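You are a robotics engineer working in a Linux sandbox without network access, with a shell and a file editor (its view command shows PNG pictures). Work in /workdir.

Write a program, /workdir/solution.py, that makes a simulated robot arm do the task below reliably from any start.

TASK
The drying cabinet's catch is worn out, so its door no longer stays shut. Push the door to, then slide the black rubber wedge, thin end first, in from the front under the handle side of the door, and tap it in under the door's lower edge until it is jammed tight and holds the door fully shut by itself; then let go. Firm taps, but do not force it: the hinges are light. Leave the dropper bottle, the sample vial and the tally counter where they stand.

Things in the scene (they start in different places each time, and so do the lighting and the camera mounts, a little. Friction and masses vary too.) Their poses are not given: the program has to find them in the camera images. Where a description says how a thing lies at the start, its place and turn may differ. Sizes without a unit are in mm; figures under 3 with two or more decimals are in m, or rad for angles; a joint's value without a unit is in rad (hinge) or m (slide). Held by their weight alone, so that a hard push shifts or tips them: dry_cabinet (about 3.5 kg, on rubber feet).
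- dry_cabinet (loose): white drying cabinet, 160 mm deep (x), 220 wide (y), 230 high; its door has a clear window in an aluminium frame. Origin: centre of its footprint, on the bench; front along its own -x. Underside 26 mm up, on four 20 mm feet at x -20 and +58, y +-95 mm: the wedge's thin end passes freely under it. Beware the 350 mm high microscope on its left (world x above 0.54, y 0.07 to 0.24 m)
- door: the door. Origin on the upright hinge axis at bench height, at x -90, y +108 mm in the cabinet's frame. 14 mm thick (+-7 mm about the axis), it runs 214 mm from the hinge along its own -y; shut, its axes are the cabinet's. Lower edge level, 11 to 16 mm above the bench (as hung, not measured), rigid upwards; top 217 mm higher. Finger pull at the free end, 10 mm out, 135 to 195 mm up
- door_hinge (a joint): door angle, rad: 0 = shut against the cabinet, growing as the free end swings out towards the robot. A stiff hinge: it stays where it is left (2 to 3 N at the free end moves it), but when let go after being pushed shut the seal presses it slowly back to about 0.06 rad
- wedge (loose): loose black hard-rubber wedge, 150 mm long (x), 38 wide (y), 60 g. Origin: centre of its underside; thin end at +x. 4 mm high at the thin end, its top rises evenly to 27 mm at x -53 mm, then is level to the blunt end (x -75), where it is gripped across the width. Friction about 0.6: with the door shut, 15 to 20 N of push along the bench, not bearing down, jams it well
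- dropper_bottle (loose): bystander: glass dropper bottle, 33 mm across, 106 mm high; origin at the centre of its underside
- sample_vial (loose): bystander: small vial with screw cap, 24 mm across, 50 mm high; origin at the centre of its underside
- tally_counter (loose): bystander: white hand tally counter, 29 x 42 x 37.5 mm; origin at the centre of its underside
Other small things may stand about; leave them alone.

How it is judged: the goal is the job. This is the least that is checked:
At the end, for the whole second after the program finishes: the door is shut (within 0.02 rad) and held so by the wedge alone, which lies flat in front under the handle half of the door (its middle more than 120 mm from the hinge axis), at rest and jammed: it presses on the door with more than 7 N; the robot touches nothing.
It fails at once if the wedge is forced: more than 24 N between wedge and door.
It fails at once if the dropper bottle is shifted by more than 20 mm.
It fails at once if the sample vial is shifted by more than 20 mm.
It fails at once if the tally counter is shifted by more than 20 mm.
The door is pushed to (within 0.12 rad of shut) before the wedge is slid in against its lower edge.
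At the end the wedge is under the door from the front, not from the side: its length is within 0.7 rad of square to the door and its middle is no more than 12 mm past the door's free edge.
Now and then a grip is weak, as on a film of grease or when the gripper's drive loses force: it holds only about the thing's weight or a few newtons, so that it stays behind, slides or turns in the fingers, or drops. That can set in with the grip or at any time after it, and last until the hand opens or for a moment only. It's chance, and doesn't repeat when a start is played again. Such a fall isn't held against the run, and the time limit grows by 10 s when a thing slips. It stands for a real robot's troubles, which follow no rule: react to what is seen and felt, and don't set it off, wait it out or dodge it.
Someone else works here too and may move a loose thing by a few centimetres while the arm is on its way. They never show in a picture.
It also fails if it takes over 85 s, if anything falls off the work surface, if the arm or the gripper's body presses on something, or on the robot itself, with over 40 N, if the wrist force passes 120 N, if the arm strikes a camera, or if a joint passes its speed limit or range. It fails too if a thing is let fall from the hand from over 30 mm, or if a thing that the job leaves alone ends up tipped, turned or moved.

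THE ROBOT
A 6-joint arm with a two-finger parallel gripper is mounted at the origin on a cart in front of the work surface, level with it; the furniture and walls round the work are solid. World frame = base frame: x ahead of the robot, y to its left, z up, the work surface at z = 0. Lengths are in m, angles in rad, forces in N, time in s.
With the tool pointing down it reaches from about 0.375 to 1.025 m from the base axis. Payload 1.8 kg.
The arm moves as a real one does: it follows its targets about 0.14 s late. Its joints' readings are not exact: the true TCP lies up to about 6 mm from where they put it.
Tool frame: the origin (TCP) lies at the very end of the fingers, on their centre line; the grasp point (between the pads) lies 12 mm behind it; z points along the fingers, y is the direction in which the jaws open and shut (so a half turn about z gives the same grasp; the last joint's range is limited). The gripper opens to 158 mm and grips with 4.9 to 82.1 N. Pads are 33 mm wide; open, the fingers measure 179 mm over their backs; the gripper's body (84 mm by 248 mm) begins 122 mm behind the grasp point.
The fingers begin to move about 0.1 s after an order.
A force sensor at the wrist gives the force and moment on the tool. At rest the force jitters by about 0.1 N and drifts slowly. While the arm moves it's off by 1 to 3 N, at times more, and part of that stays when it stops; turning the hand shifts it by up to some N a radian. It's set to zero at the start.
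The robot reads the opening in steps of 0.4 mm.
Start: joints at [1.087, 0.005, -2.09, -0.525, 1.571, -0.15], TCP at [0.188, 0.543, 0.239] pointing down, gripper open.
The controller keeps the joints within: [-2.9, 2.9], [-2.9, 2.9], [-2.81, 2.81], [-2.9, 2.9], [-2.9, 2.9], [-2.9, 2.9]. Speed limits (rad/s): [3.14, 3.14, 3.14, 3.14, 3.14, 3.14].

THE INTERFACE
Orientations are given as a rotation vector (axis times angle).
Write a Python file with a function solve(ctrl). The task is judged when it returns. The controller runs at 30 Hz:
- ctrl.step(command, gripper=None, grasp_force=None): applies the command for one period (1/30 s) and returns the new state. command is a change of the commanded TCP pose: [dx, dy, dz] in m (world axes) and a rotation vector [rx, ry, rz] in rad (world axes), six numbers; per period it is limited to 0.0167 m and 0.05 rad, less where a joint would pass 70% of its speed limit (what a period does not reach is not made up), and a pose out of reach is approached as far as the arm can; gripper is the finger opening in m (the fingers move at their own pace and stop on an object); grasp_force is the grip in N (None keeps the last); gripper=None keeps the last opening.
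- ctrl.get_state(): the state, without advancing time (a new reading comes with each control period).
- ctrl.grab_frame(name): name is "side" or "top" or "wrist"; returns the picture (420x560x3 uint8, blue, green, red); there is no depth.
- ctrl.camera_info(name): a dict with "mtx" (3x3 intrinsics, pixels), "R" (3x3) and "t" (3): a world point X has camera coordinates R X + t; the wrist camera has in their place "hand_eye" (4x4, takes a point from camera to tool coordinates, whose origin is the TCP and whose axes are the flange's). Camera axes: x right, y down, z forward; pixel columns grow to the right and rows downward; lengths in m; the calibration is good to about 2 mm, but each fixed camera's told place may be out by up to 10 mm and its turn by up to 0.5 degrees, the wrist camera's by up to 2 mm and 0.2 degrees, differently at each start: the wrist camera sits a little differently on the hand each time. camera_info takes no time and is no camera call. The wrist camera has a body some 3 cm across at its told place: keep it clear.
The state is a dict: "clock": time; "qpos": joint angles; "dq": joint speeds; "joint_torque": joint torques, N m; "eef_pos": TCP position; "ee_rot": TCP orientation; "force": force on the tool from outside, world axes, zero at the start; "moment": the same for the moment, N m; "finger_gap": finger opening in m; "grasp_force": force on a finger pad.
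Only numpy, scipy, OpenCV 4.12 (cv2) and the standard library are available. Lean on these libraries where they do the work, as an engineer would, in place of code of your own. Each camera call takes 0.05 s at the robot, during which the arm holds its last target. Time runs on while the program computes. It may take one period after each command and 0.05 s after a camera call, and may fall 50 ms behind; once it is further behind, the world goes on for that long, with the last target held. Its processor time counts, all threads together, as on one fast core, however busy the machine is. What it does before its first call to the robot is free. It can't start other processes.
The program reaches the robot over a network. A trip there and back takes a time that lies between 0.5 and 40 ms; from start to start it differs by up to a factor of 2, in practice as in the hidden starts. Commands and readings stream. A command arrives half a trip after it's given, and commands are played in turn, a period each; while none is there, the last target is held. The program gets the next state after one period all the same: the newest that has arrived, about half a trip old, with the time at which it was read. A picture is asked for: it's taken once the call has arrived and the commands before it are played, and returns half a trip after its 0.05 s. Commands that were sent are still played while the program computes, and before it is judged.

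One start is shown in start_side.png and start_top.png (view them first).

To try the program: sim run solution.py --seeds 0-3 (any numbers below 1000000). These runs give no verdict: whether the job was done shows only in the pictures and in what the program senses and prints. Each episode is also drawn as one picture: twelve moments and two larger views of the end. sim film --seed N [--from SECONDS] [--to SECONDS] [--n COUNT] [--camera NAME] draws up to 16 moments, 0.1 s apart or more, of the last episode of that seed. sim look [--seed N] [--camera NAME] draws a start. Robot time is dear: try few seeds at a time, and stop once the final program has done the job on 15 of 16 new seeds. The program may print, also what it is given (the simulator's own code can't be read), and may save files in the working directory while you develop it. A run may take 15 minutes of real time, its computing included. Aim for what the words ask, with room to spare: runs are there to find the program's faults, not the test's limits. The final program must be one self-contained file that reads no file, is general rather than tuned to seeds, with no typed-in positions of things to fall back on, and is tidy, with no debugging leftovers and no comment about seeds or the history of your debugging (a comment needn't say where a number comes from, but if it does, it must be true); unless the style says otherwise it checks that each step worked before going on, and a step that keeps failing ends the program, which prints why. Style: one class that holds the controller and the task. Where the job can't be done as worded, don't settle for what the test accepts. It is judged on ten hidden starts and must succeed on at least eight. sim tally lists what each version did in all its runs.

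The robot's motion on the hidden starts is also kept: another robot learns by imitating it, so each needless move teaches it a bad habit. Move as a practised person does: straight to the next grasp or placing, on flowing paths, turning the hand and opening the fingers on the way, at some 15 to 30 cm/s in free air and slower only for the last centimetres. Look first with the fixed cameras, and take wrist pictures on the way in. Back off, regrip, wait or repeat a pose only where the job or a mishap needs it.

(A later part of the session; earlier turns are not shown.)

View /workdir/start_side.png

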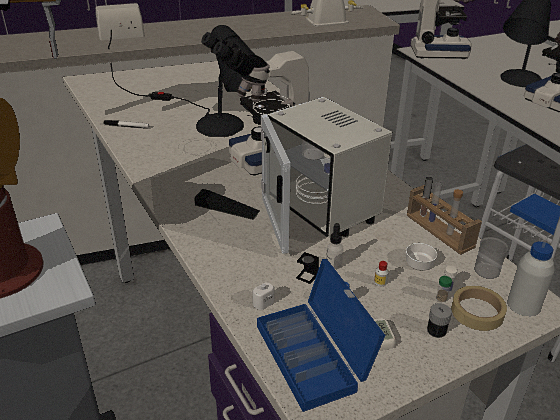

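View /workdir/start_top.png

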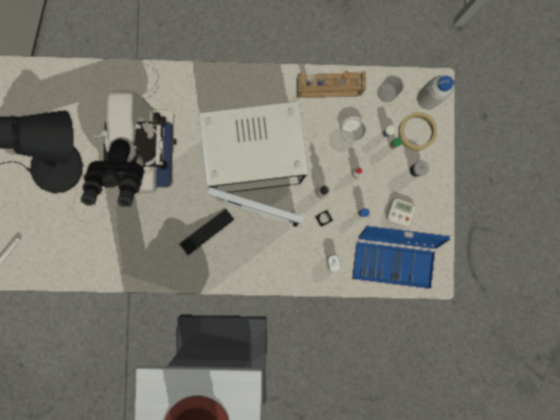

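```bash
cd /workdir; cp vis.py exp2.py; cat >> exp2.py <<'E'
import pickle
def rot(p): return Rotation.from_euler('xyz',[np.pi,-p[4],p[3]])
def solve(ctrl):
    out={'fr':[],'log':[]}
    S=ctrl.get_state(); P=np.r_[S['eef_pos'],1.238,0]; H=[(S['clock'],P.copy())]; tag=['']
    def snap(c):
        img=ctrl.grab_frame(c);I=dict(ctrl.camera_info(c));s=ctrl.get_state()
        if c=='wrist':
            T=np.eye(4);T[:3,:3]=Rotation.from_rotvec(s['ee_rot']).as_matrix();T[:3,3]=s['eef_pos'];T=np.linalg.inv(T@I['hand_eye']);I['R']=T[:3,:3];I['t']=T[:3,3]
        out['fr'].append((c,img,I,s,tag[0]))
        return View(cv2.cvtColor(img,cv2.COLOR_BGR2GRAY).astype('f4'),I['mtx']@np.c_[I['R'],I['t']],-I['R'].T@I['t'],None)
    def step(p,g=None,f=None,trim=True):
        nonlocal S,P
        d=np.r_[p[:3]-P[:3],(rot(p)*rot(P).inv()).as_rotvec()]
        H.append((S['clock'],p.copy()))
        if trim:
            h=H[-12:];past=np.array([np.interp(S['clock']-.17,[a for a,b in h],[b[k] for a,b in h]) for k in range(5)])
            k=.12/(1+(np.linalg.norm(d[:3])*30/.08)**2)
            d+=k*np.r_[past[:3]-S['eef_pos'],(rot(past)*Rotation.from_rotvec(S['ee_rot']).inv()).as_rotvec()]
        S=ctrl.step(d,g,f);P=p.copy();out['log'].append((P,S,tag[0]))
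    def go(p,T,g=None,trim=True):
        p0=P.copy();n=int(T*30)
        for k in range(1,n+1):
            u=k/n;step(p0+(np.array(p)-p0)*u*u*(3-2*u),g,trim=trim)
    top=snap('top');side=snap('side')
    c,_=find_cabinet(top,np.array([.68,-.12,0]),.16,np.arange(-.32,.33,.08))
    c2,_=find_cabinet(side,c,.06,[0]);A=np.arange(0,1,.015);ang=A[(door_evidence(top,c,A)+door_evidence(side,c2,A)).argmax()]
    w,_=find_wedge(top,c,ang);c=(c+c2)/2
    dp=lambda a:np.r_[to_world(door_pose(c,a),(-.024,-.15)),.205,c[2],.25]
    go([.40,.27,.27,.5,0.1],1.6,0);go(dp(ang+.2),2.);tag[0]='pre';snap('wrist')
    tag[0]='push';go(dp(.15),1.);snap('wrist');go(P,.3);F0=S['force'].copy()
    tag[0]='push2'
    for a in np.arange(.15,-.12,-.003):
        step(dp(a),trim=False)
        if S['force'][0]-F0[0]<-6:break
    print('stop',a);go(P,.3,trim=False);snap('wrist');snap('side')
    tag[0]='back';go(P-(.04,0,0,0,0),.6,.07);snap('wrist')
    g=np.r_[to_world(w,(-.06,0)),.1,w[2],.2]
    go(g,1.6);go(P,1.);v=snap('wrist');snap('side');w,_=find_wedge(v,c,.06);w,sh=fit_wedge(v,w,c,.06,(.01,.005,.003));print(w,sh)
    g=np.r_[to_world(w,(-.06,0)),.05,w[2],.2];go(g,.6);snap('wrist');g[2]=.01;tag[0]='down';go(g,.7);go(P,.3);snap('wrist')
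    tag[0]='close'
    for k in range(20):step(P,0.02,40)
    tag[0]='lift';go(P+(0,0,.015,0,0),.5);snap('wrist')
    e=np.r_[to_world(c,(-.097-.02-.135,.108-.155)),.025,c[2],.2]
    tag[0]='carry';go(e,1.5);go(P,.3);snap('wrist');F0=S['force'].copy();tag[0]='set'
    for k in range(60):
        step(P-(0,0,.0005,0,0),trim=False)
        if S['force'][2]-F0[2]>2.5:break
    d=np.r_[np.cos(c[2]),np.sin(c[2]),0,0,0]
    def adm(v):
        F=S['force']-F0;step(P+d*v/30+(0,0,np.clip((F[2]-1)*.00003,-.0003,.0003),0,0),trim=False);return -F@d[:3]
    for k in range(12):adm(0)
    tag[0]='slide';x0=P.copy()
    for k in range(400):
        f=adm(.015 if (P-x0)@d<.05 else .008)
        if f>15 or (P-x0)@d>.105:break
    tag[0]='hold'
    for k in range(15):adm(0)
    snap('wrist');tag[0]='relax'
    for k in range(100):
        if adm(-.005)<3:break
    for k in range(10):adm(0)
    tag[0]='open'
    for k in range(15):step(P,.06,trim=False)
    snap('wrist');tag[0]='up';x0=P.copy();go(P+(-.02,0,.12,0,0),1);snap('wrist');go(P+(0,0,.06,0,0),1);go(P,1);snap('wrist');snap('side')
    pickle.dump(out,open('d/exp2.pkl','wb'))
E
sim run exp2.py --seeds 3
cat > show.py <<'E'
import pickle,numpy as np,cv2,sys
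np.set_printoptions(precision=4,suppress=True,linewidth=200)
d=pickle.load(open('d/exp2.pkl','rb'))
f=[x[1] for x in d['fr'][2:]];f+=[f[0]*0]*(-len(f)%4)
cv2.imwrite('pics/T.png',np.vstack([np.hstack(f[i:i+4]) for i in range(0,len(f),4)]))
for i,(p,s,t) in enumerate(d['log']):
    if t and i%4==0: print(t,round(s['clock'],2),(p[:3]*1e3).round(1),((s['eef_pos']-p[:3])*1e3).round(1),s['force'].round(1),s['moment'].round(2),round(s['finger_gap']*1e3,1),round(s['grasp_force'],1),s['qpos'][2].round(2))
E
python3 show.py
```

View /workdir/pics/T.png

```text
seed 3: ran (30.98 s, 0.05 s of it while the program computed)
  peaks (forces smoothed over 0.04 s; joint_speed as a share of its limit): {'wrist_N': 21.43, 'joint_speed': 0.51}; upsets: ['wedge was moved 25 mm at 2.6 s']
  printed:
    stop -0.042000000000000176
    [ 0.42381235  0.02434368 -0.91548183] 0.7208852346381903
seed 3 drawn, picture: /workdir/pics/film_16_3.png
1 run
push 3.84 [ 529.8 -112.7  205. ] [-0.3  2.3  0.1] [ 0.5 -1.9 -0.3] [-0.14  0.4  -0.02] 0.4 0.0 -2.43
push 3.98 [ 532.9 -114.1  205. ] [-1.7  2.3  0.3] [-0.2 -1.3  0.2] [-0.06  0.46 -0.01] 0.4 0.0 -2.43
push 4.11 [ 539.1 -117.   205. ] [-4.4  3.   0.5] [ 0.  -1.1  0.1] [-0.04  0.44 -0.01] 0.4 0.0 -2.42
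push 4.24 [ 547.2 -120.8  205. ] [-6.6  3.6  0.4] [ 0.5 -1.1 -0.4] [-0.05  0.46  0.  ] 0.4 0.0 -2.4
push 4.38 [ 555.9 -124.9  205. ] [-7.7  3.8  0.1] [ 0.1 -1.4 -0.2] [-0.05  0.43 -0.02] 0.4 0.0 -2.39
push 4.51 [ 564.  -128.7  205. ] [-7.7  4.1 -0.3] [-1.   0.3 -0.3] [0.23 0.67 0.07] 0.4 0.7 -2.37
push 4.64 [ 570.2 -131.6  205. ] [-6.4  3.6 -0.5] [-1.4  1.  -0. ] [0.34 0.73 0.1 ] 0.4 0.7 -2.35
push 4.78 [ 573.3 -133.1  205. ] [-3.6  2.  -0.3] [-0.9 -0.1 -0.6] [0.22 0.64 0.06] 0.4 0.5 -2.33
push 4.96 [ 573.5 -133.1  205. ] [-0.7  0.   0.1] [-1.1 -0.1 -0.7] [0.23 0.74 0.08] 0.4 0.6 -2.33
push 5.09 [ 573.5 -133.1  205. ] [-0.3 -0.3  0.3] [-1.  -0.3 -0.8] [0.22 0.78 0.05] 0.4 0.6 -2.32
push2 5.22 [ 573.9 -133.2  205. ] [-0.4 -0.3  0.4] [-1.  -0.3 -0.9] [0.22 0.76 0.06] 0.4 0.6 -2.32
push2 5.36 [ 575.6 -133.7  205. ] [-1.4 -0.1  0.4] [-0.9  0.1 -0.7] [0.26 0.79 0.1 ] 0.4 0.6 -2.32
push2 5.49 [ 577.4 -134.2  205. ] [-1.4 -0.5  0.6] [-0.9 -0.1 -0.9] [0.28 0.77 0.07] 0.4 0.6 -2.32
push2 5.62 [ 579.2 -134.6  205. ] [-1.4 -0.8  0.6] [-0.9  0.  -0.4] [0.27 0.76 0.09] 0.4 0.6 -2.31
push2 5.76 [ 581.  -135.1  205. ] [-1.4 -1.2  0.7] [-0.9  0.2 -0. ] [0.28 0.73 0.08] 0.4 0.6 -2.31
push2 5.89 [ 582.7 -135.5  205. ] [-1.5 -1.6  0.7] [-1.3  0.4 -0.3] [0.27 0.75 0.09] 0.4 0.6 -2.31
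push2 6.03 [ 584.5 -135.8  205. ] [-1.6 -2.   0.7] [-1.4 -0.  -0.4] [0.28 0.75 0.08] 0.4 0.6 -2.3
push2 6.16 [ 586.3 -136.2  205. ] [-1.7 -2.6  0.7] [-1.3 -0.3 -0.3] [0.28 0.78 0.09] 0.4 0.6 -2.3
push2 6.29 [ 588.1 -136.5  205. ] [-1.7 -2.5  0.8] [-1.5 -0.2 -0.3] [0.11 0.78 0.04] 0.4 0.6 -2.29
push2 6.42 [ 589.9 -136.8  205. ] [-1.6 -2.2  0.8] [-1.1 -1.4 -0.7] [-0.1   0.8  -0.03] 0.4 0.7 -2.29
push2 6.56 [ 591.7 -137.1  205. ] [-1.5 -2.   0.9] [-1.4 -1.9 -0.4] [-0.27  0.81 -0.1 ] 0.4 0.7 -2.28
push2 6.69 [ 593.5 -137.4  205. ] [-1.5 -1.7  0.8] [-1.4 -2.  -0.1] [-0.4   0.76 -0.12] 0.4 0.7 -2.28
push2 6.83 [ 595.3 -137.6  205. ] [-1.6 -1.3  0.7] [-1.5 -2.3  0. ] [-0.37  0.76 -0.13] 0.4 0.7 -2.28
push2 6.96 [ 597.1 -137.9  205. ] [-1.6 -1.1  0.6] [-1.4 -2.1  0.5] [-0.37  0.75 -0.11] 0.4 0.7 -2.27
push2 7.09 [ 598.9 -138.1  205. ] [-1.6 -0.7  0.5] [-1.  -2.4  0.6] [-0.38  0.74 -0.13] 0.4 0.7 -2.27
push2 7.22 [ 600.7 -138.3  205. ] [-1.7 -0.6  0.3] [-2.9 -2.1  1.6] [-0.27  1.13 -0.08] 0.4 1.7 -2.26
push2 7.36 [ 602.1 -138.4  205. ] [-1.9 -0.8  0.2] [-10.3  -0.9   6.5] [ 0.07  2.59 -0.  ] 0.4 5.1 -2.26
push2 7.49 [ 602.1 -138.4  205. ] [-1.2 -1.1  0.1] [-14.3  -0.2   9.5] [0.26 3.42 0.07] 0.4 7.2 -2.26
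push2 7.62 [ 602.1 -138.4  205. ] [-1.2 -1.1  0.1] [-14.6  -0.1   9.5] [0.27 3.5  0.08] 0.4 7.3 -2.26
back 7.86 [ 597.  -138.4  205. ] [ 3.7 -1.1 -0.2] [-12.4  -1.4   5.7] [0.04 3.22 0.  ] 3.7 6.1 -2.26
back 7.99 [ 585.4 -138.4  205. ] [13.1  4.8 -2.2] [-1.1  2.  -1.3] [0.52 0.75 0.1 ] 37.7 0.7 -2.27
back 8.12 [ 572.5 -138.4  205. ] [15.3  3.6 -0.3] [ 1.  -1.7  0.8] [-0.07  0.36  0.01] 67.0 0.0 -2.29
back 8.26 [ 563.5 -138.4  205. ] [ 9.5  1.8 -0.3] [-1.6 -0.6 -0.1] [-0.08  0.49 -0.02] 69.9 0.0 -2.32
back 8.44 [ 561.3 -137.5  204.5] [ 1.3 -2.   1.2] [-0.1 -1.3 -0.2] [-0.06  0.49  0.  ] 69.9 0.0 -2.34
back 8.57 [ 555.2 -130.6  200.5] [ 6.  -8.5  5.1] [ 1.6 -1.1  0.5] [-0.03  0.33 -0.01] 69.9 0.0 -2.35
back 8.71 [ 544.  -118.1  193.2] [  9.5 -16.5   7.4] [ 1.1 -1.6 -0.7] [-0.08  0.38 -0.01] 69.9 0.0 -2.37
back 8.84 [ 529.  -101.2  183.4] [ 13.5 -21.    9.9] [-0.5 -1.2 -0.2] [-0.09  0.39 -0.03] 69.9 0.0 -2.41
back 8.97 [511.1 -81.1 171.8] [ 16.6 -23.7  11.8] [ 3.2 -2.9 -0.4] [-0.02  0.38 -0.03] 69.9 0.0 -2.46
back 9.11 [491.6 -59.2 159. ] [ 18.8 -25.1  13. ] [ 2.1 -1.8 -1. ] [ 0.05  0.39 -0.02] 69.9 0.0 -2.52
back 9.24 [471.5 -36.6 146. ] [ 19.8 -25.2  13.6] [-0.4 -1.1 -0.1] [ 0.08  0.36 -0.02] 69.9 0.0 -2.57
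back 9.38 [452.  -14.7 133.2] [ 19.7 -24.2  13.4] [-2.3 -1.   0.6] [ 0.13  0.36 -0.01] 69.9 0.0 -2.61
back 9.51 [434.1   5.3 121.6] [ 18.6 -22.1  12.5] [ 1.1 -2.8  0.6] [ 0.18  0.31 -0.02] 69.9 0.0 -2.65
back 9.64 [419.   22.2 111.8] [ 16.4 -18.8  11.4] [-1.1 -0.5  0.1] [ 0.22  0.32 -0.02] 69.9 0.0 -2.68
back 9.78 [407.9  34.8 104.5] [ 13.6 -14.5  10.6] [-0.9 -0.9  0.4] [ 0.24  0.3  -0.01] 69.9 0.0 -2.7
back 9.91 [401.8  41.6 100.5] [ 9.1 -8.8  7.8] [-0.2 -1.3  0.5] [ 0.25  0.31 -0.02] 69.9 0.0 -2.72
back 10.04 [401.   42.5 100. ] [ 3.5 -2.6  3.6] [-0.8 -0.3 -1. ] [ 0.28  0.29 -0.02] 69.9 0.0 -2.73
back 10.18 [401.   42.5 100. ] [ 0.6 -0.6  0.5] [-0.9 -1.7 -0.2] [ 0.23  0.22 -0.02] 69.9 0.0 -2.73
back 10.31 [401.   42.5 100. ] [-1.7  0.8 -2. ] [-1.  -2.2 -0.3] [ 0.22  0.24 -0.01] 69.9 0.0 -2.73
back 10.44 [401.   42.5 100. ] [-2.   1.2 -2.4] [-0.8 -2.  -0.6] [ 0.2   0.25 -0.02] 69.9 0.0 -2.73
back 10.57 [401.   42.5 100. ] [-2.   1.2 -2.4] [-0.6 -1.7 -0.4] [ 0.2   0.23 -0.02] 69.9 0.0 -2.73
back 10.71 [401.   42.5 100. ] [-2.   1.4 -2.4] [-0.1 -1.8 -0.5] [ 0.19  0.21 -0.02] 69.9 0.0 -2.73
back 10.84 [401.   42.5 100. ] [-1.2  1.8 -1.2] [-0.4 -1.3 -0.6] [ 0.2   0.19 -0.03] 69.9 0.0 -2.73
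back 10.97 [401.   42.5 100. ] [-0.4  0.5  0.2] [-0.2 -1.8 -0.2] [ 0.21  0.21 -0.03] 69.9 0.0 -2.73
back 11.22 [399.2  46.2  93.7] [ 1.9 -4.6  7.1] [-1.  -1.7 -0.7] [ 0.21  0.3  -0.02] 69.9 0.0 -2.73
back 11.35 [395.3  54.8  79.1] [ 10.6 -10.6  19.3] [ 1.  -2.1  2.2] [ 0.09  0.06 -0.  ] 69.9 0.0 -2.73
back 11.48 [390.8  64.3  63. ] [ 10.2 -11.7  19.8] [-1.6 -1.4 -0.9] [ 0.2   0.25 -0.  ] 69.9 0.0 -2.75
back 11.62 [387.7  70.9  51.7] [ 8.2 -9.1 14.4] [ 0.  -1.2 -1.1] [ 0.23  0.25 -0.02] 69.9 0.0 -2.76
down 11.8 [387.2  71.9  49. ] [ 2.8 -2.7  3.3] [-1.1 -1.5 -1.5] [ 0.24  0.27 -0.02] 69.9 0.0 -2.77
down 11.93 [387.2  71.9  42.1] [ 1.4 -0.4  7.4] [ 0.5 -1.4  0.5] [ 0.18  0.21 -0.01] 69.9 0.0 -2.77
down 12.07 [387.2  71.9  31.4] [-0.4  0.8  9.8] [-0.8 -1.9 -0.4] [ 0.21  0.25 -0.01] 69.9 0.0 -2.78
down 12.2 [387.2  71.9  20.4] [-0.5  1.  10.3] [-0.8 -2.1  0.3] [ 0.21  0.25 -0.01] 69.9 0.0 -2.78
down 12.33 [387.2  71.9  12.2] [-0.8  0.9  7.5] [-0.3 -2.2  0. ] [ 0.21  0.21 -0.  ] 69.9 0.0 -2.78
down 12.47 [387.2  71.9  10. ] [-1.7  0.8  1.6] [-0.7 -1.8 -1.1] [0.23 0.23 0.  ] 69.9 0.0 -2.78
down 12.6 [387.2  71.9  10. ] [-1.2  0.9 -0.1] [-0.4 -1.6 -0.3] [ 0.21  0.21 -0.01] 69.9 0.0 -2.78
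down 12.73 [387.2  71.9  10. ] [-0.5  1.   0.3] [-0.4 -1.6 -0.3] [ 0.18  0.22 -0.  ] 69.9 0.0 -2.78
close 12.92 [387.2  71.9  10. ] [-0.9  0.7  0. ] [-0.1 -1.3 -0.5] [0.22 0.23 0.  ] 66.6 0.0 -2.78
close 13.05 [387.2  71.9  10. ] [-0.8 -0.3 -0.1] [-0.6 -1.6  0.4] [0.23 0.27 0.01] 37.7 40.0 -2.78
close 13.18 [387.2  71.9  10. ] [-0.7 -0.9 -0.1] [-0.6 -1.3  0.4] [ 0.26  0.26 -0.02] 37.7 40.0 -2.78
close 13.32 [387.2  71.9  10. ] [-0.7 -0.9 -0.1] [-0.9 -1.3  1.1] [ 0.22  0.32 -0.03] 37.7 40.0 -2.78
close 13.45 [387.2  71.9  10. ] [-0.7 -0.9 -0.1] [-1.  -1.4  1. ] [ 0.16  0.31 -0.01] 37.7 40.0 -2.78
lift 13.58 [387.2  71.9  12.6] [-0.6 -0.9 -2.8] [-4.4 -0.3 10.9] [ 0.05  0.79 -0.14] 37.7 40.0 -2.78
lift 13.72 [387.2  71.9  18.2] [-2.  -1.2 -7.9] [-0.9 -2.3 -1.1] [0.14 0.15 0.  ] 37.7 40.0 -2.77
lift 13.85 [387.2  71.9  23.4] [-0.8 -0.8 -6.7] [-0.2 -3.  -0.9] [ 0.19  0.21 -0.  ] 37.7 40.0 -2.77
carry 14.03 [387.4  71.6  25. ] [1.4 0.5 0.1] [-0.9 -0.9  0. ] [0.28 0.24 0.01] 37.7 40.0 -2.78
carry 14.17 [389.7  64.4  25. ] [-0.9  7.7  0.7] [-0.5 -1.5 -1. ] [ 0.26  0.25 -0.01] 37.7 40.0 -2.78
carry 14.3 [394.6  49.2  25. ] [-1.2 17.4  2.2] [ 0.5  0.3 -0.7] [0.34 0.25 0.  ] 37.7 40.0 -2.78
carry 14.43 [401.5  27.7  25. ] [-2.  23.9  2.5] [-0.   0.5 -1. ] [ 0.28  0.33 -0.  ] 37.7 40.0 -2.78
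carry 14.57 [409.9   1.8  25. ] [-3.7 28.1  2. ] [ 0.  -2.3 -0.5] [ 0.24  0.33 -0.01] 37.7 40.0 -2.78
carry 14.7 [419.1 -26.6  25. ] [-5.8 30.3  1.3] [-0.6 -1.3 -0.4] [0.17 0.28 0.01] 37.7 40.0 -2.78
carry 14.83 [428.5 -55.7  25. ] [-9.7 31.7 -0.3] [-1.6 -2.7 -0.6] [ 0.16  0.41 -0.02] 37.7 40.0 -2.78
carry 14.97 [437.5 -83.6  25. ] [-7.1 29.8  2. ] [-0.5 -0.5  0.8] [ 0.05  0.31 -0.02] 37.7 40.0 -2.76
carry 15.1 [ 445.6 -108.6   25. ] [-8.1 27.2 -0.7] [-0.4 -1.5  0.7] [ 0.02  0.46 -0.02] 37.7 40.0 -2.73
carry 15.23 [ 452.1 -128.7   25. ] [-6.7 22.4 -0.9] [-1.9 -2.7 -1.1] [-0.06  0.38 -0.01] 37.7 40.0 -2.7
carry 15.37 [ 456.4 -142.1   25. ] [-4.8 15.8 -0.8] [ 1.4 -0.9 -0.7] [-0.11  0.36 -0.03] 37.7 40.0 -2.67
carry 15.5 [ 458.  -146.9   25. ] [-2.2  7.2 -0.5] [ 1.2 -1.8 -0.5] [-0.14  0.36 -0.02] 37.7 40.0 -2.65
carry 15.63 [ 458.  -146.9   25. ] [-0.5  1.9 -0.2] [ 0.9 -1.3 -0.5] [-0.08  0.39 -0.01] 37.7 40.0 -2.64
carry 15.77 [ 458.  -146.9   25. ] [-0.2 -0.   0. ] [ 0.3 -1.2 -1.2] [-0.03  0.41 -0.  ] 37.7 40.0 -2.64
set 15.96 [ 458.  -146.9   23.5] [ 0.3 -1.7  2.1] [ 0.3 -1.2 -0.9] [-0.06  0.4  -0.01] 37.7 40.0 -2.64
set 16.09 [ 458.  -146.9   21.5] [ 0.3 -2.   3.6] [-0.1 -1.2 -1.2] [-0.06  0.35  0.01] 37.7 40.0 -2.64
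set 16.23 [ 458.  -146.9   19.5] [ 0.3 -2.3  3.4] [ 0.9 -1.4 -0.2] [-0.07  0.35  0.  ] 37.7 40.0 -2.64
set 16.36 [ 458.  -146.9   17.5] [ 0.  -2.3  2.8] [-0.1 -1.4 -0.9] [-0.04  0.43  0.  ] 37.7 40.0 -2.64
set 16.49 [ 458.  -146.9   15.5] [ 0.5 -2.6  2.8] [ 0.1 -1.4 -0.9] [-0.06  0.4  -0.01] 37.7 40.0 -2.64
set 16.62 [ 458.  -146.9   13.5] [ 0.5 -2.5  2.7] [-0.  -1.  -0.6] [-0.06  0.42 -0.  ] 37.7 40.0 -2.64
set 16.76 [ 458.  -146.9   11.5] [ 0.5 -2.5  2.7] [ 0.5 -1.4 -0.8] [-0.08  0.4   0.  ] 37.7 40.0 -2.64
set 16.89 [ 458.  -146.9    9.5] [ 0.5 -2.5  2.7] [-0.1 -0.9 -1.2] [-0.07  0.42 -0.01] 37.7 40.0 -2.64
set 17.02 [ 458.  -146.9    7.5] [ 0.5 -2.5  2.7] [ 0.3 -1.2 -0.6] [-0.06  0.41 -0.03] 37.7 40.0 -2.64
set 17.16 [ 458.  -146.9    7.6] [ 1.3 -2.7  2.1] [-6.   1.  12.8] [0.72 1.44 0.2 ] 37.7 40.0 -2.64
set 17.29 [ 458.  -146.9    8.8] [ 1.3 -2.8  0.9] [-6.6  1.  13.3] [0.8  1.54 0.21] 37.7 40.0 -2.64
set 17.43 [ 458.  -146.9   10. ] [ 1.3 -2.7 -0.3] [-4.4  0.4  7.9] [0.56 1.16 0.17] 37.7 40.0 -2.64
slide 17.56 [ 459.5 -146.9   10.3] [-0.6 -2.8 -0.4] [-0.1 -1.3 -0.2] [-0.09  0.35 -0.03] 37.7 40.0 -2.64
slide 17.69 [ 461.5 -146.8   10.2] [-1.9 -3.3 -0.1] [ 0.5 -1.3 -0.4] [-0.07  0.41 -0.01] 37.7 40.0 -2.63
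slide 17.82 [ 463.5 -146.8   10.2] [-2.  -4.6  0.5] [-0.4 -0.8 -1.1] [-0.08  0.42 -0.02] 37.7 40.0 -2.63
slide 17.96 [ 465.5 -146.7   10.1] [-1.8 -4.1  0.9] [-0.1 -1.2 -0.8] [-0.05  0.41 -0.01] 37.7 40.0 -2.62
slide 18.09 [ 467.5 -146.7   10. ] [-1.4 -3.2  1.1] [-0.2 -1.  -0.6] [-0.03  0.38 -0.  ] 37.7 40.0 -2.62
slide 18.23 [ 469.5 -146.6    9.9] [-1.2 -2.8  1.4] [ 0.6 -1.2 -0.7] [-0.05  0.41  0.  ] 37.7 40.0 -2.61
slide 18.36 [ 471.5 -146.5    9.9] [-1.  -2.7  1.7] [ 0.2 -0.9 -0.8] [-0.04  0.38  0.  ] 37.7 40.0 -2.61
slide 18.49 [ 473.5 -146.5    9.8] [-0.8 -2.7  2. ] [ 0.4 -1.2 -0.5] [-0.07  0.42 -0.01] 37.7 40.0 -2.61
slide 18.62 [ 475.5 -146.4    9.7] [-0.6 -2.8  2.4] [ 0.3 -1.1 -0.7] [-0.05  0.41  0.01] 37.7 40.0 -2.6
slide 18.76 [ 477.5 -146.3    9.6] [-0.6 -2.8  2.4] [ 0.1 -1.1 -1.1] [-0.07  0.4  -0.  ] 37.7 40.0 -2.6
slide 18.89 [ 479.5 -146.3    9.5] [-1.1 -2.6  1.6] [ 0.4 -1.  -0.9] [-0.07  0.4  -0.02] 37.7 40.0 -2.59
slide 19.02 [ 481.5 -146.2    9.5] [-1.3 -2.5  1.2] [ 0.2 -1.2 -0.7] [-0.06  0.43 -0.  ] 37.7 40.0 -2.59
slide 19.16 [ 483.5 -146.2    9.4] [-1.4 -2.5  1. ] [ 0.3 -1.1 -1.2] [-0.05  0.39 -0.01] 37.7 40.0 -2.58
slide 19.29 [ 485.5 -146.1    9.3] [-1.4 -2.4  0.9] [ 0.3 -1.4 -0.9] [-0.06  0.41 -0.  ] 37.7 40.0 -2.58
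slide 19.43 [ 487.5 -146.     9.2] [-1.4 -2.4  0.9] [-0.2 -1.5 -0.6] [-0.06  0.39 -0.01] 37.7 40.0 -2.57
slide 19.56 [ 489.5 -146.     9.1] [-1.4 -2.4  0.9] [ 0.6 -1.  -0.9] [-0.07  0.42 -0.02] 37.7 40.0 -2.57
slide 19.69 [ 491.5 -145.9    9.1] [-1.5 -2.4  0.9] [ 0.3 -1.1 -0.6] [-0.06  0.41 -0.  ] 37.7 40.0 -2.56
slide 19.82 [ 493.5 -145.9    9. ] [-1.5 -2.4  0.9] [ 0.5 -1.8 -0.8] [-0.06  0.42  0.  ] 37.7 40.0 -2.56
slide 19.96 [ 495.5 -145.8    8.9] [-1.4 -2.4  0.9] [-0.4 -1.3 -0.5] [-0.07  0.41 -0.01] 37.7 40.0 -2.55
slide 20.09 [ 497.5 -145.7    8.9] [-1.5 -2.4  0.9] [ 0.1 -1.1 -1.1] [-0.05  0.41 -0.01] 37.7 40.0 -2.55
slide 20.23 [ 499.4 -145.7    8.7] [-1.4 -2.4  0.9] [ 0.1 -0.9 -0.9] [-0.05  0.4   0.01] 37.7 40.0 -2.55
slide 20.36 [ 501.4 -145.6    8.6] [-1.4 -2.5  1. ] [-0.4 -1.  -0.5] [-0.06  0.43 -0.01] 37.7 40.0 -2.54
slide 20.49 [ 503.4 -145.5    8.6] [-1.4 -2.5  1. ] [-0.6 -1.3  0.5] [-0.03  0.51  0.  ] 37.7 40.0 -2.54
slide 20.62 [ 505.4 -145.5    8.7] [-1.4 -2.5  0.9] [-0.4 -1.1 -0.1] [-0.03  0.49  0.01] 37.7 40.0 -2.53
slide 20.76 [ 507.4 -145.4    8.7] [-1.4 -2.5  0.8] [-0.6 -1.5 -0. ] [-0.04  0.48  0.01] 37.7 40.0 -2.53
slide 20.89 [ 508.7 -145.4    8.7] [-0.8 -2.4  0.8] [ 0.  -1.2  0.2] [-0.06  0.46 -0.  ] 37.7 40.0 -2.52
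slide 21.02 [ 509.8 -145.4    8.7] [-0.6 -2.4  0.8] [-0.4 -0.9 -0.4] [-0.05  0.47  0.01] 37.7 40.0 -2.52
slide 21.16 [ 510.9 -145.3    8.7] [-0.6 -2.4  0.8] [ 0.1 -1.1 -0.3] [-0.06  0.45 -0.01] 37.7 40.0 -2.52
slide 21.29 [ 511.9 -145.3    8.7] [-0.6 -2.4  0.8] [-0.3 -1.2 -0.2] [-0.05  0.47  0.  ] 37.7 40.0 -2.51
slide 21.43 [ 513.  -145.3    8.7] [-0.6 -2.4  0.8] [-0.3 -1.  -0. ] [-0.04  0.49 -0.01] 37.7 40.0 -2.51
slide 21.56 [ 514.1 -145.2    8.7] [-0.7 -2.5  0.8] [-0.8 -0.9  0.5] [-0.02  0.57  0.01] 37.7 40.0 -2.51
slide 21.69 [ 515.1 -145.2    8.8] [-0.8 -2.5  0.7] [-1.4 -1.   1.3] [-0.01  0.77  0.01] 37.7 40.0 -2.51
slide 21.82 [ 516.2 -145.2    9. ] [-1.  -2.5  0.5] [-2.5 -1.5  1.8] [0.03 1.   0.02] 37.7 40.0 -2.51
slide 21.96 [ 517.3 -145.1    9.3] [-1.3 -2.6  0.2] [-3.6 -1.1  2. ] [0.03 1.22 0.01] 37.7 40.0 -2.5
slide 22.09 [ 518.3 -145.1    9.4] [-1.3 -2.6  0.1] [-2.5 -1.7  0.1] [-0.08  1.08 -0.07] 37.7 40.0 -2.5
slide 22.23 [ 519.4 -145.1    9.4] [-1.3 -2.6  0.2] [-2.  -2.  -1.5] [-0.17  1.01 -0.08] 37.7 40.0 -2.5
slide 22.36 [ 520.5 -145.     9.2] [-1.2 -2.7  0.6] [-2.4 -1.5 -2. ] [-0.19  1.1  -0.12] 37.7 40.0 -2.5
slide 22.49 [ 521.5 -145.     9. ] [-1.  -2.7  0.8] [-2.2 -1.8 -2.1] [-0.21  1.1  -0.13] 37.7 40.0 -2.49
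slide 22.62 [ 522.6 -145.     8.7] [-0.8 -2.8  1. ] [-1.8 -2.  -2.2] [-0.24  1.11 -0.14] 37.7 40.0 -2.49
slide 22.76 [ 523.7 -144.9    8.5] [-0.7 -2.8  1.1] [-1.6 -1.7 -1.9] [-0.23  1.1  -0.14] 37.7 40.0 -2.49
slide 22.89 [ 524.7 -144.9    8.3] [-0.5 -2.8  1.2] [-2.6 -1.8 -1.1] [-0.23  1.14 -0.12] 37.7 40.0 -2.49
slide 23.02 [ 525.8 -144.9    8.3] [-0.5 -2.8  1.1] [-2.6 -1.9  0.3] [-0.17  1.23 -0.1 ] 37.7 40.0 -2.48
slide 23.16 [ 526.9 -144.8    8.4] [-0.4 -2.8  1.1] [-3.1 -2.1  0.9] [-0.18  1.3  -0.11] 37.7 40.0 -2.48
slide 23.29 [ 527.9 -144.8    8.5] [-0.5 -2.7  0.9] [-3.2 -2.1  1. ] [-0.21  1.31 -0.1 ] 37.7 40.0 -2.48
slide 23.43 [ 529.  -144.8    8.6] [-0.6 -2.7  0.8] [-2.8 -2.3  0.3] [-0.26  1.27 -0.16] 37.7 40.0 -2.48
slide 23.56 [ 530.1 -144.7    8.7] [-0.7 -2.6  0.7] [-3.  -1.9  0.2] [-0.26  1.32 -0.14] 37.7 40.0 -2.47
slide 23.69 [ 531.1 -144.7    8.9] [-1.1 -2.5  0.5] [-6.  -2.1  3. ] [-0.09  1.87 -0.08] 37.7 40.0 -2.47
slide 23.82 [ 532.2 -144.7    9.3] [-1.6 -2.5  0. ] [-7.8 -1.6  5.1] [-0.01  2.28 -0.05] 37.7 40.0 -2.47
slide 23.96 [ 533.3 -144.6   10.1] [-2.1 -2.5 -0.8] [-10.8  -1.5   8.7] [ 0.13  2.78 -0.02] 37.7 40.0 -2.47
slide 24.09 [ 534.3 -144.6   11.2] [-2.7 -2.5 -2. ] [-13.9  -1.3  13.6] [0.27 3.34 0.02] 37.7 40.0 -2.47
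hold 24.23 [ 535.1 -144.6   12.4] [-3.2 -2.5 -3.2] [-15.1  -1.7  14.2] [0.19 3.55 0.01] 37.7 40.0 -2.46
hold 24.36 [ 535.1 -144.6   13.6] [-3.2 -2.5 -4.3] [-10.2  -3.5   5.4] [-0.42  2.66 -0.08] 37.7 40.0 -2.46
hold 24.49 [ 535.1 -144.6   13.8] [-3.1 -2.1 -4.3] [-5.2 -3.8 -1.6] [-0.69  1.69 -0.36] 37.7 40.0 -2.46
hold 24.62 [ 535.1 -144.6   13.6] [-3.1 -2.1 -4. ] [-4.7 -3.9 -2.2] [-0.69  1.66 -0.39] 37.7 40.0 -2.46
relax 24.81 [ 534.8 -144.6   13.3] [-2.8 -2.1 -3.7] [-4.9 -3.9 -2.1] [-0.7   1.67 -0.36] 37.7 40.0 -2.46
relax 24.94 [ 534.1 -144.6   13.1] [-2.1 -2.1 -3.5] [-4.8 -3.8 -2.2] [-0.7   1.68 -0.37] 37.7 40.0 -2.46
relax 25.07 [ 533.5 -144.6   12.9] [-1.4 -2.  -3.3] [-4.8 -3.9 -2.2] [-0.7   1.65 -0.4 ] 37.7 40.0 -2.46
relax 25.21 [ 532.8 -144.6   12.6] [-0.7 -2.  -3. ] [-4.9 -4.  -2.1] [-0.7   1.66 -0.38] 37.7 40.0 -2.46
relax 25.34 [ 532.1 -144.7   12.4] [-0.1 -2.  -2.8] [-4.9 -3.8 -2.2] [-0.69  1.66 -0.38] 37.7 40.0 -2.46
relax 25.48 [ 531.5 -144.7   12.1] [ 0.6 -1.9 -2.5] [-4.1 -4.2 -2.2] [-0.74  1.5  -0.41] 37.7 40.0 -2.46
relax 25.61 [ 530.8 -144.7   11.8] [ 1.3 -1.9 -1.8] [-1.7 -4.7 -4.5] [-0.91  1.11 -0.56] 37.7 40.0 -2.46
relax 25.74 [ 530.6 -144.7   11.1] [ 1.3 -1.9 -0.4] [ 1.9 -5.6 -7.5] [-1.21  0.5  -0.71] 37.7 40.0 -2.46
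relax 25.88 [ 530.6 -144.7   10.2] [ 1.2 -1.7  0.8] [ 2.2 -5.9 -8.4] [-1.24  0.54 -0.76] 37.7 40.0 -2.47
open 26.01 [ 530.6 -144.7    9.5] [ 1.2 -1.8  1.7] [ 1.3 -5.3 -8.8] [-1.1   0.89 -0.71] 37.7 40.0 -2.47
open 26.14 [ 530.6 -144.7    9.5] [4.6 1.5 3.6] [1.6 0.7 0.7] [0.08 0.23 0.02] 47.9 0.0 -2.47
open 26.27 [ 530.6 -144.7    9.5] [3.6 0.4 3. ] [ 0.4 -1.  -0.3] [-0.07  0.37 -0.01] 59.3 0.0 -2.47
open 26.41 [ 530.6 -144.7    9.5] [ 2.2 -0.9  2.1] [ 0.6 -1.7 -0.5] [-0.13  0.4  -0.03] 60.0 0.0 -2.47
up 26.59 [ 530.4 -144.7   11. ] [ 1.6 -1.9  0. ] [ 0.5 -1.3 -0.2] [-0.07  0.34 -0.01] 60.0 0.0 -2.47
up 26.73 [ 528.6 -144.7   21.9] [  1.2  -1.7 -11.2] [ 0.5 -1.6 -2. ] [-0.08  0.38 -0.03] 60.0 0.0 -2.47
up 26.86 [ 525.4 -144.7   40.6] [  1.6  -0.7 -19.2] [ 0.2 -1.6 -0.7] [-0.06  0.33 -0.02] 60.0 0.0 -2.48
up 26.99 [ 521.6 -144.7   63.5] [  2.9  -0.9 -23. ] [ 1.4 -1.9 -1.4] [-0.04  0.33  0.  ] 60.0 0.0 -2.49
up 27.12 [ 517.7 -144.7   87.2] [  3.3  -1.  -23.7] [ 0.1 -1.1 -0.9] [-0.04  0.35  0.01] 60.0 0.0 -2.49
up 27.26 [ 514.1 -144.7  108.4] [  3.1  -1.1 -21.2] [-0.7  0.2 -1.5] [-0.05  0.34 -0.01] 60.0 0.0 -2.5
up 27.39 [ 511.6 -144.7  123.6] [  0.9  -0.3 -16.5] [ 0.1 -0.1  0.6] [-0.04  0.32 -0.01] 60.0 0.0 -2.5
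up 27.52 [ 510.6 -144.7  129.5] [-2.5  0.9 -9.3] [-0.3 -1.  -1.3] [-0.03  0.39 -0.01] 60.0 0.0 -2.5
up 27.71 [ 510.6 -144.7  132.4] [-1.1 -0.3 -4.3] [ 0.4 -1.7 -0.1] [-0.07  0.32 -0.02] 60.0 0.0 -2.49
up 27.84 [ 510.6 -144.7  140. ] [ 0.1 -0.9 -7.3] [ 0.4 -1.1 -0.8] [-0.06  0.35 -0.02] 60.0 0.0 -2.48
up 27.98 [ 510.6 -144.7  150.6] [ 1.4 -1.3 -8.7] [ 1.  -1.9 -1.1] [-0.05  0.34 -0.  ] 60.0 0.0 -2.47
up 28.11 [ 510.6 -144.7  162.4] [ 1.8 -1.3 -9.5] [ 0.6 -1.6 -0.8] [-0.04  0.34 -0.01] 60.0 0.0 -2.46
up 28.24 [ 510.6 -144.7  173.9] [ 1.6 -1.2 -9.3] [ 0.3 -1.8 -1.4] [-0.06  0.34 -0.01] 60.0 0.0 -2.45
up 28.38 [ 510.6 -144.7  183.2] [ 1.2 -1.  -7.8] [-0.1 -1.1  0.6] [-0.06  0.35 -0.02] 60.0 0.0 -2.44
up 28.51 [ 510.6 -144.7  188.7] [ 1.  -0.9 -4.7] [ 0.7  0.  -0. ] [-0.07  0.34 -0.02] 60.0 0.0 -2.43
up 28.64 [ 510.6 -144.7  189.5] [ 0.7 -0.7 -1. ] [ 0.4 -1.  -0.1] [-0.06  0.33 -0.01] 60.0 0.0 -2.43
up 28.77 [ 510.6 -144.7  189.5] [-0.2 -0.3 -0.9] [ 0.5 -1.  -0.2] [-0.05  0.35 -0.  ] 60.0 0.0 -2.43
up 28.91 [ 510.6 -144.7  189.5] [-0.4 -0.2 -0.8] [ 0.3 -1.  -0.4] [-0.06  0.34 -0.  ] 60.0 0.0 -2.43
up 29.04 [ 510.6 -144.7  189.5] [-0.   0.4 -0.3] [ 0.4 -1.  -0.4] [-0.03  0.35  0.01] 60.0 0.0 -2.43
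up 29.18 [ 510.6 -144.7  189.5] [0.5 0.7 0.4] [ 0.3 -1.1 -0.3] [-0.04  0.33 -0.01] 60.0 0.0 -2.43
up 29.31 [ 510.6 -144.7  189.5] [0.4 0.7 0.4] [ 0.3 -1.  -0. ] [-0.04  0.33 -0.02] 60.0 0.0 -2.43
up 29.44 [ 510.6 -144.7  189.5] [0.4 0.7 0.4] [ 0.3 -1.  -0.3] [-0.05  0.32 -0.  ] 60.0 0.0 -2.43
up 29.57 [ 510.6 -144.7  189.5] [0.4 0.7 0.4] [ 0.1 -1.  -0.2] [-0.04  0.32 -0.02] 60.0 0.0 -2.43
```

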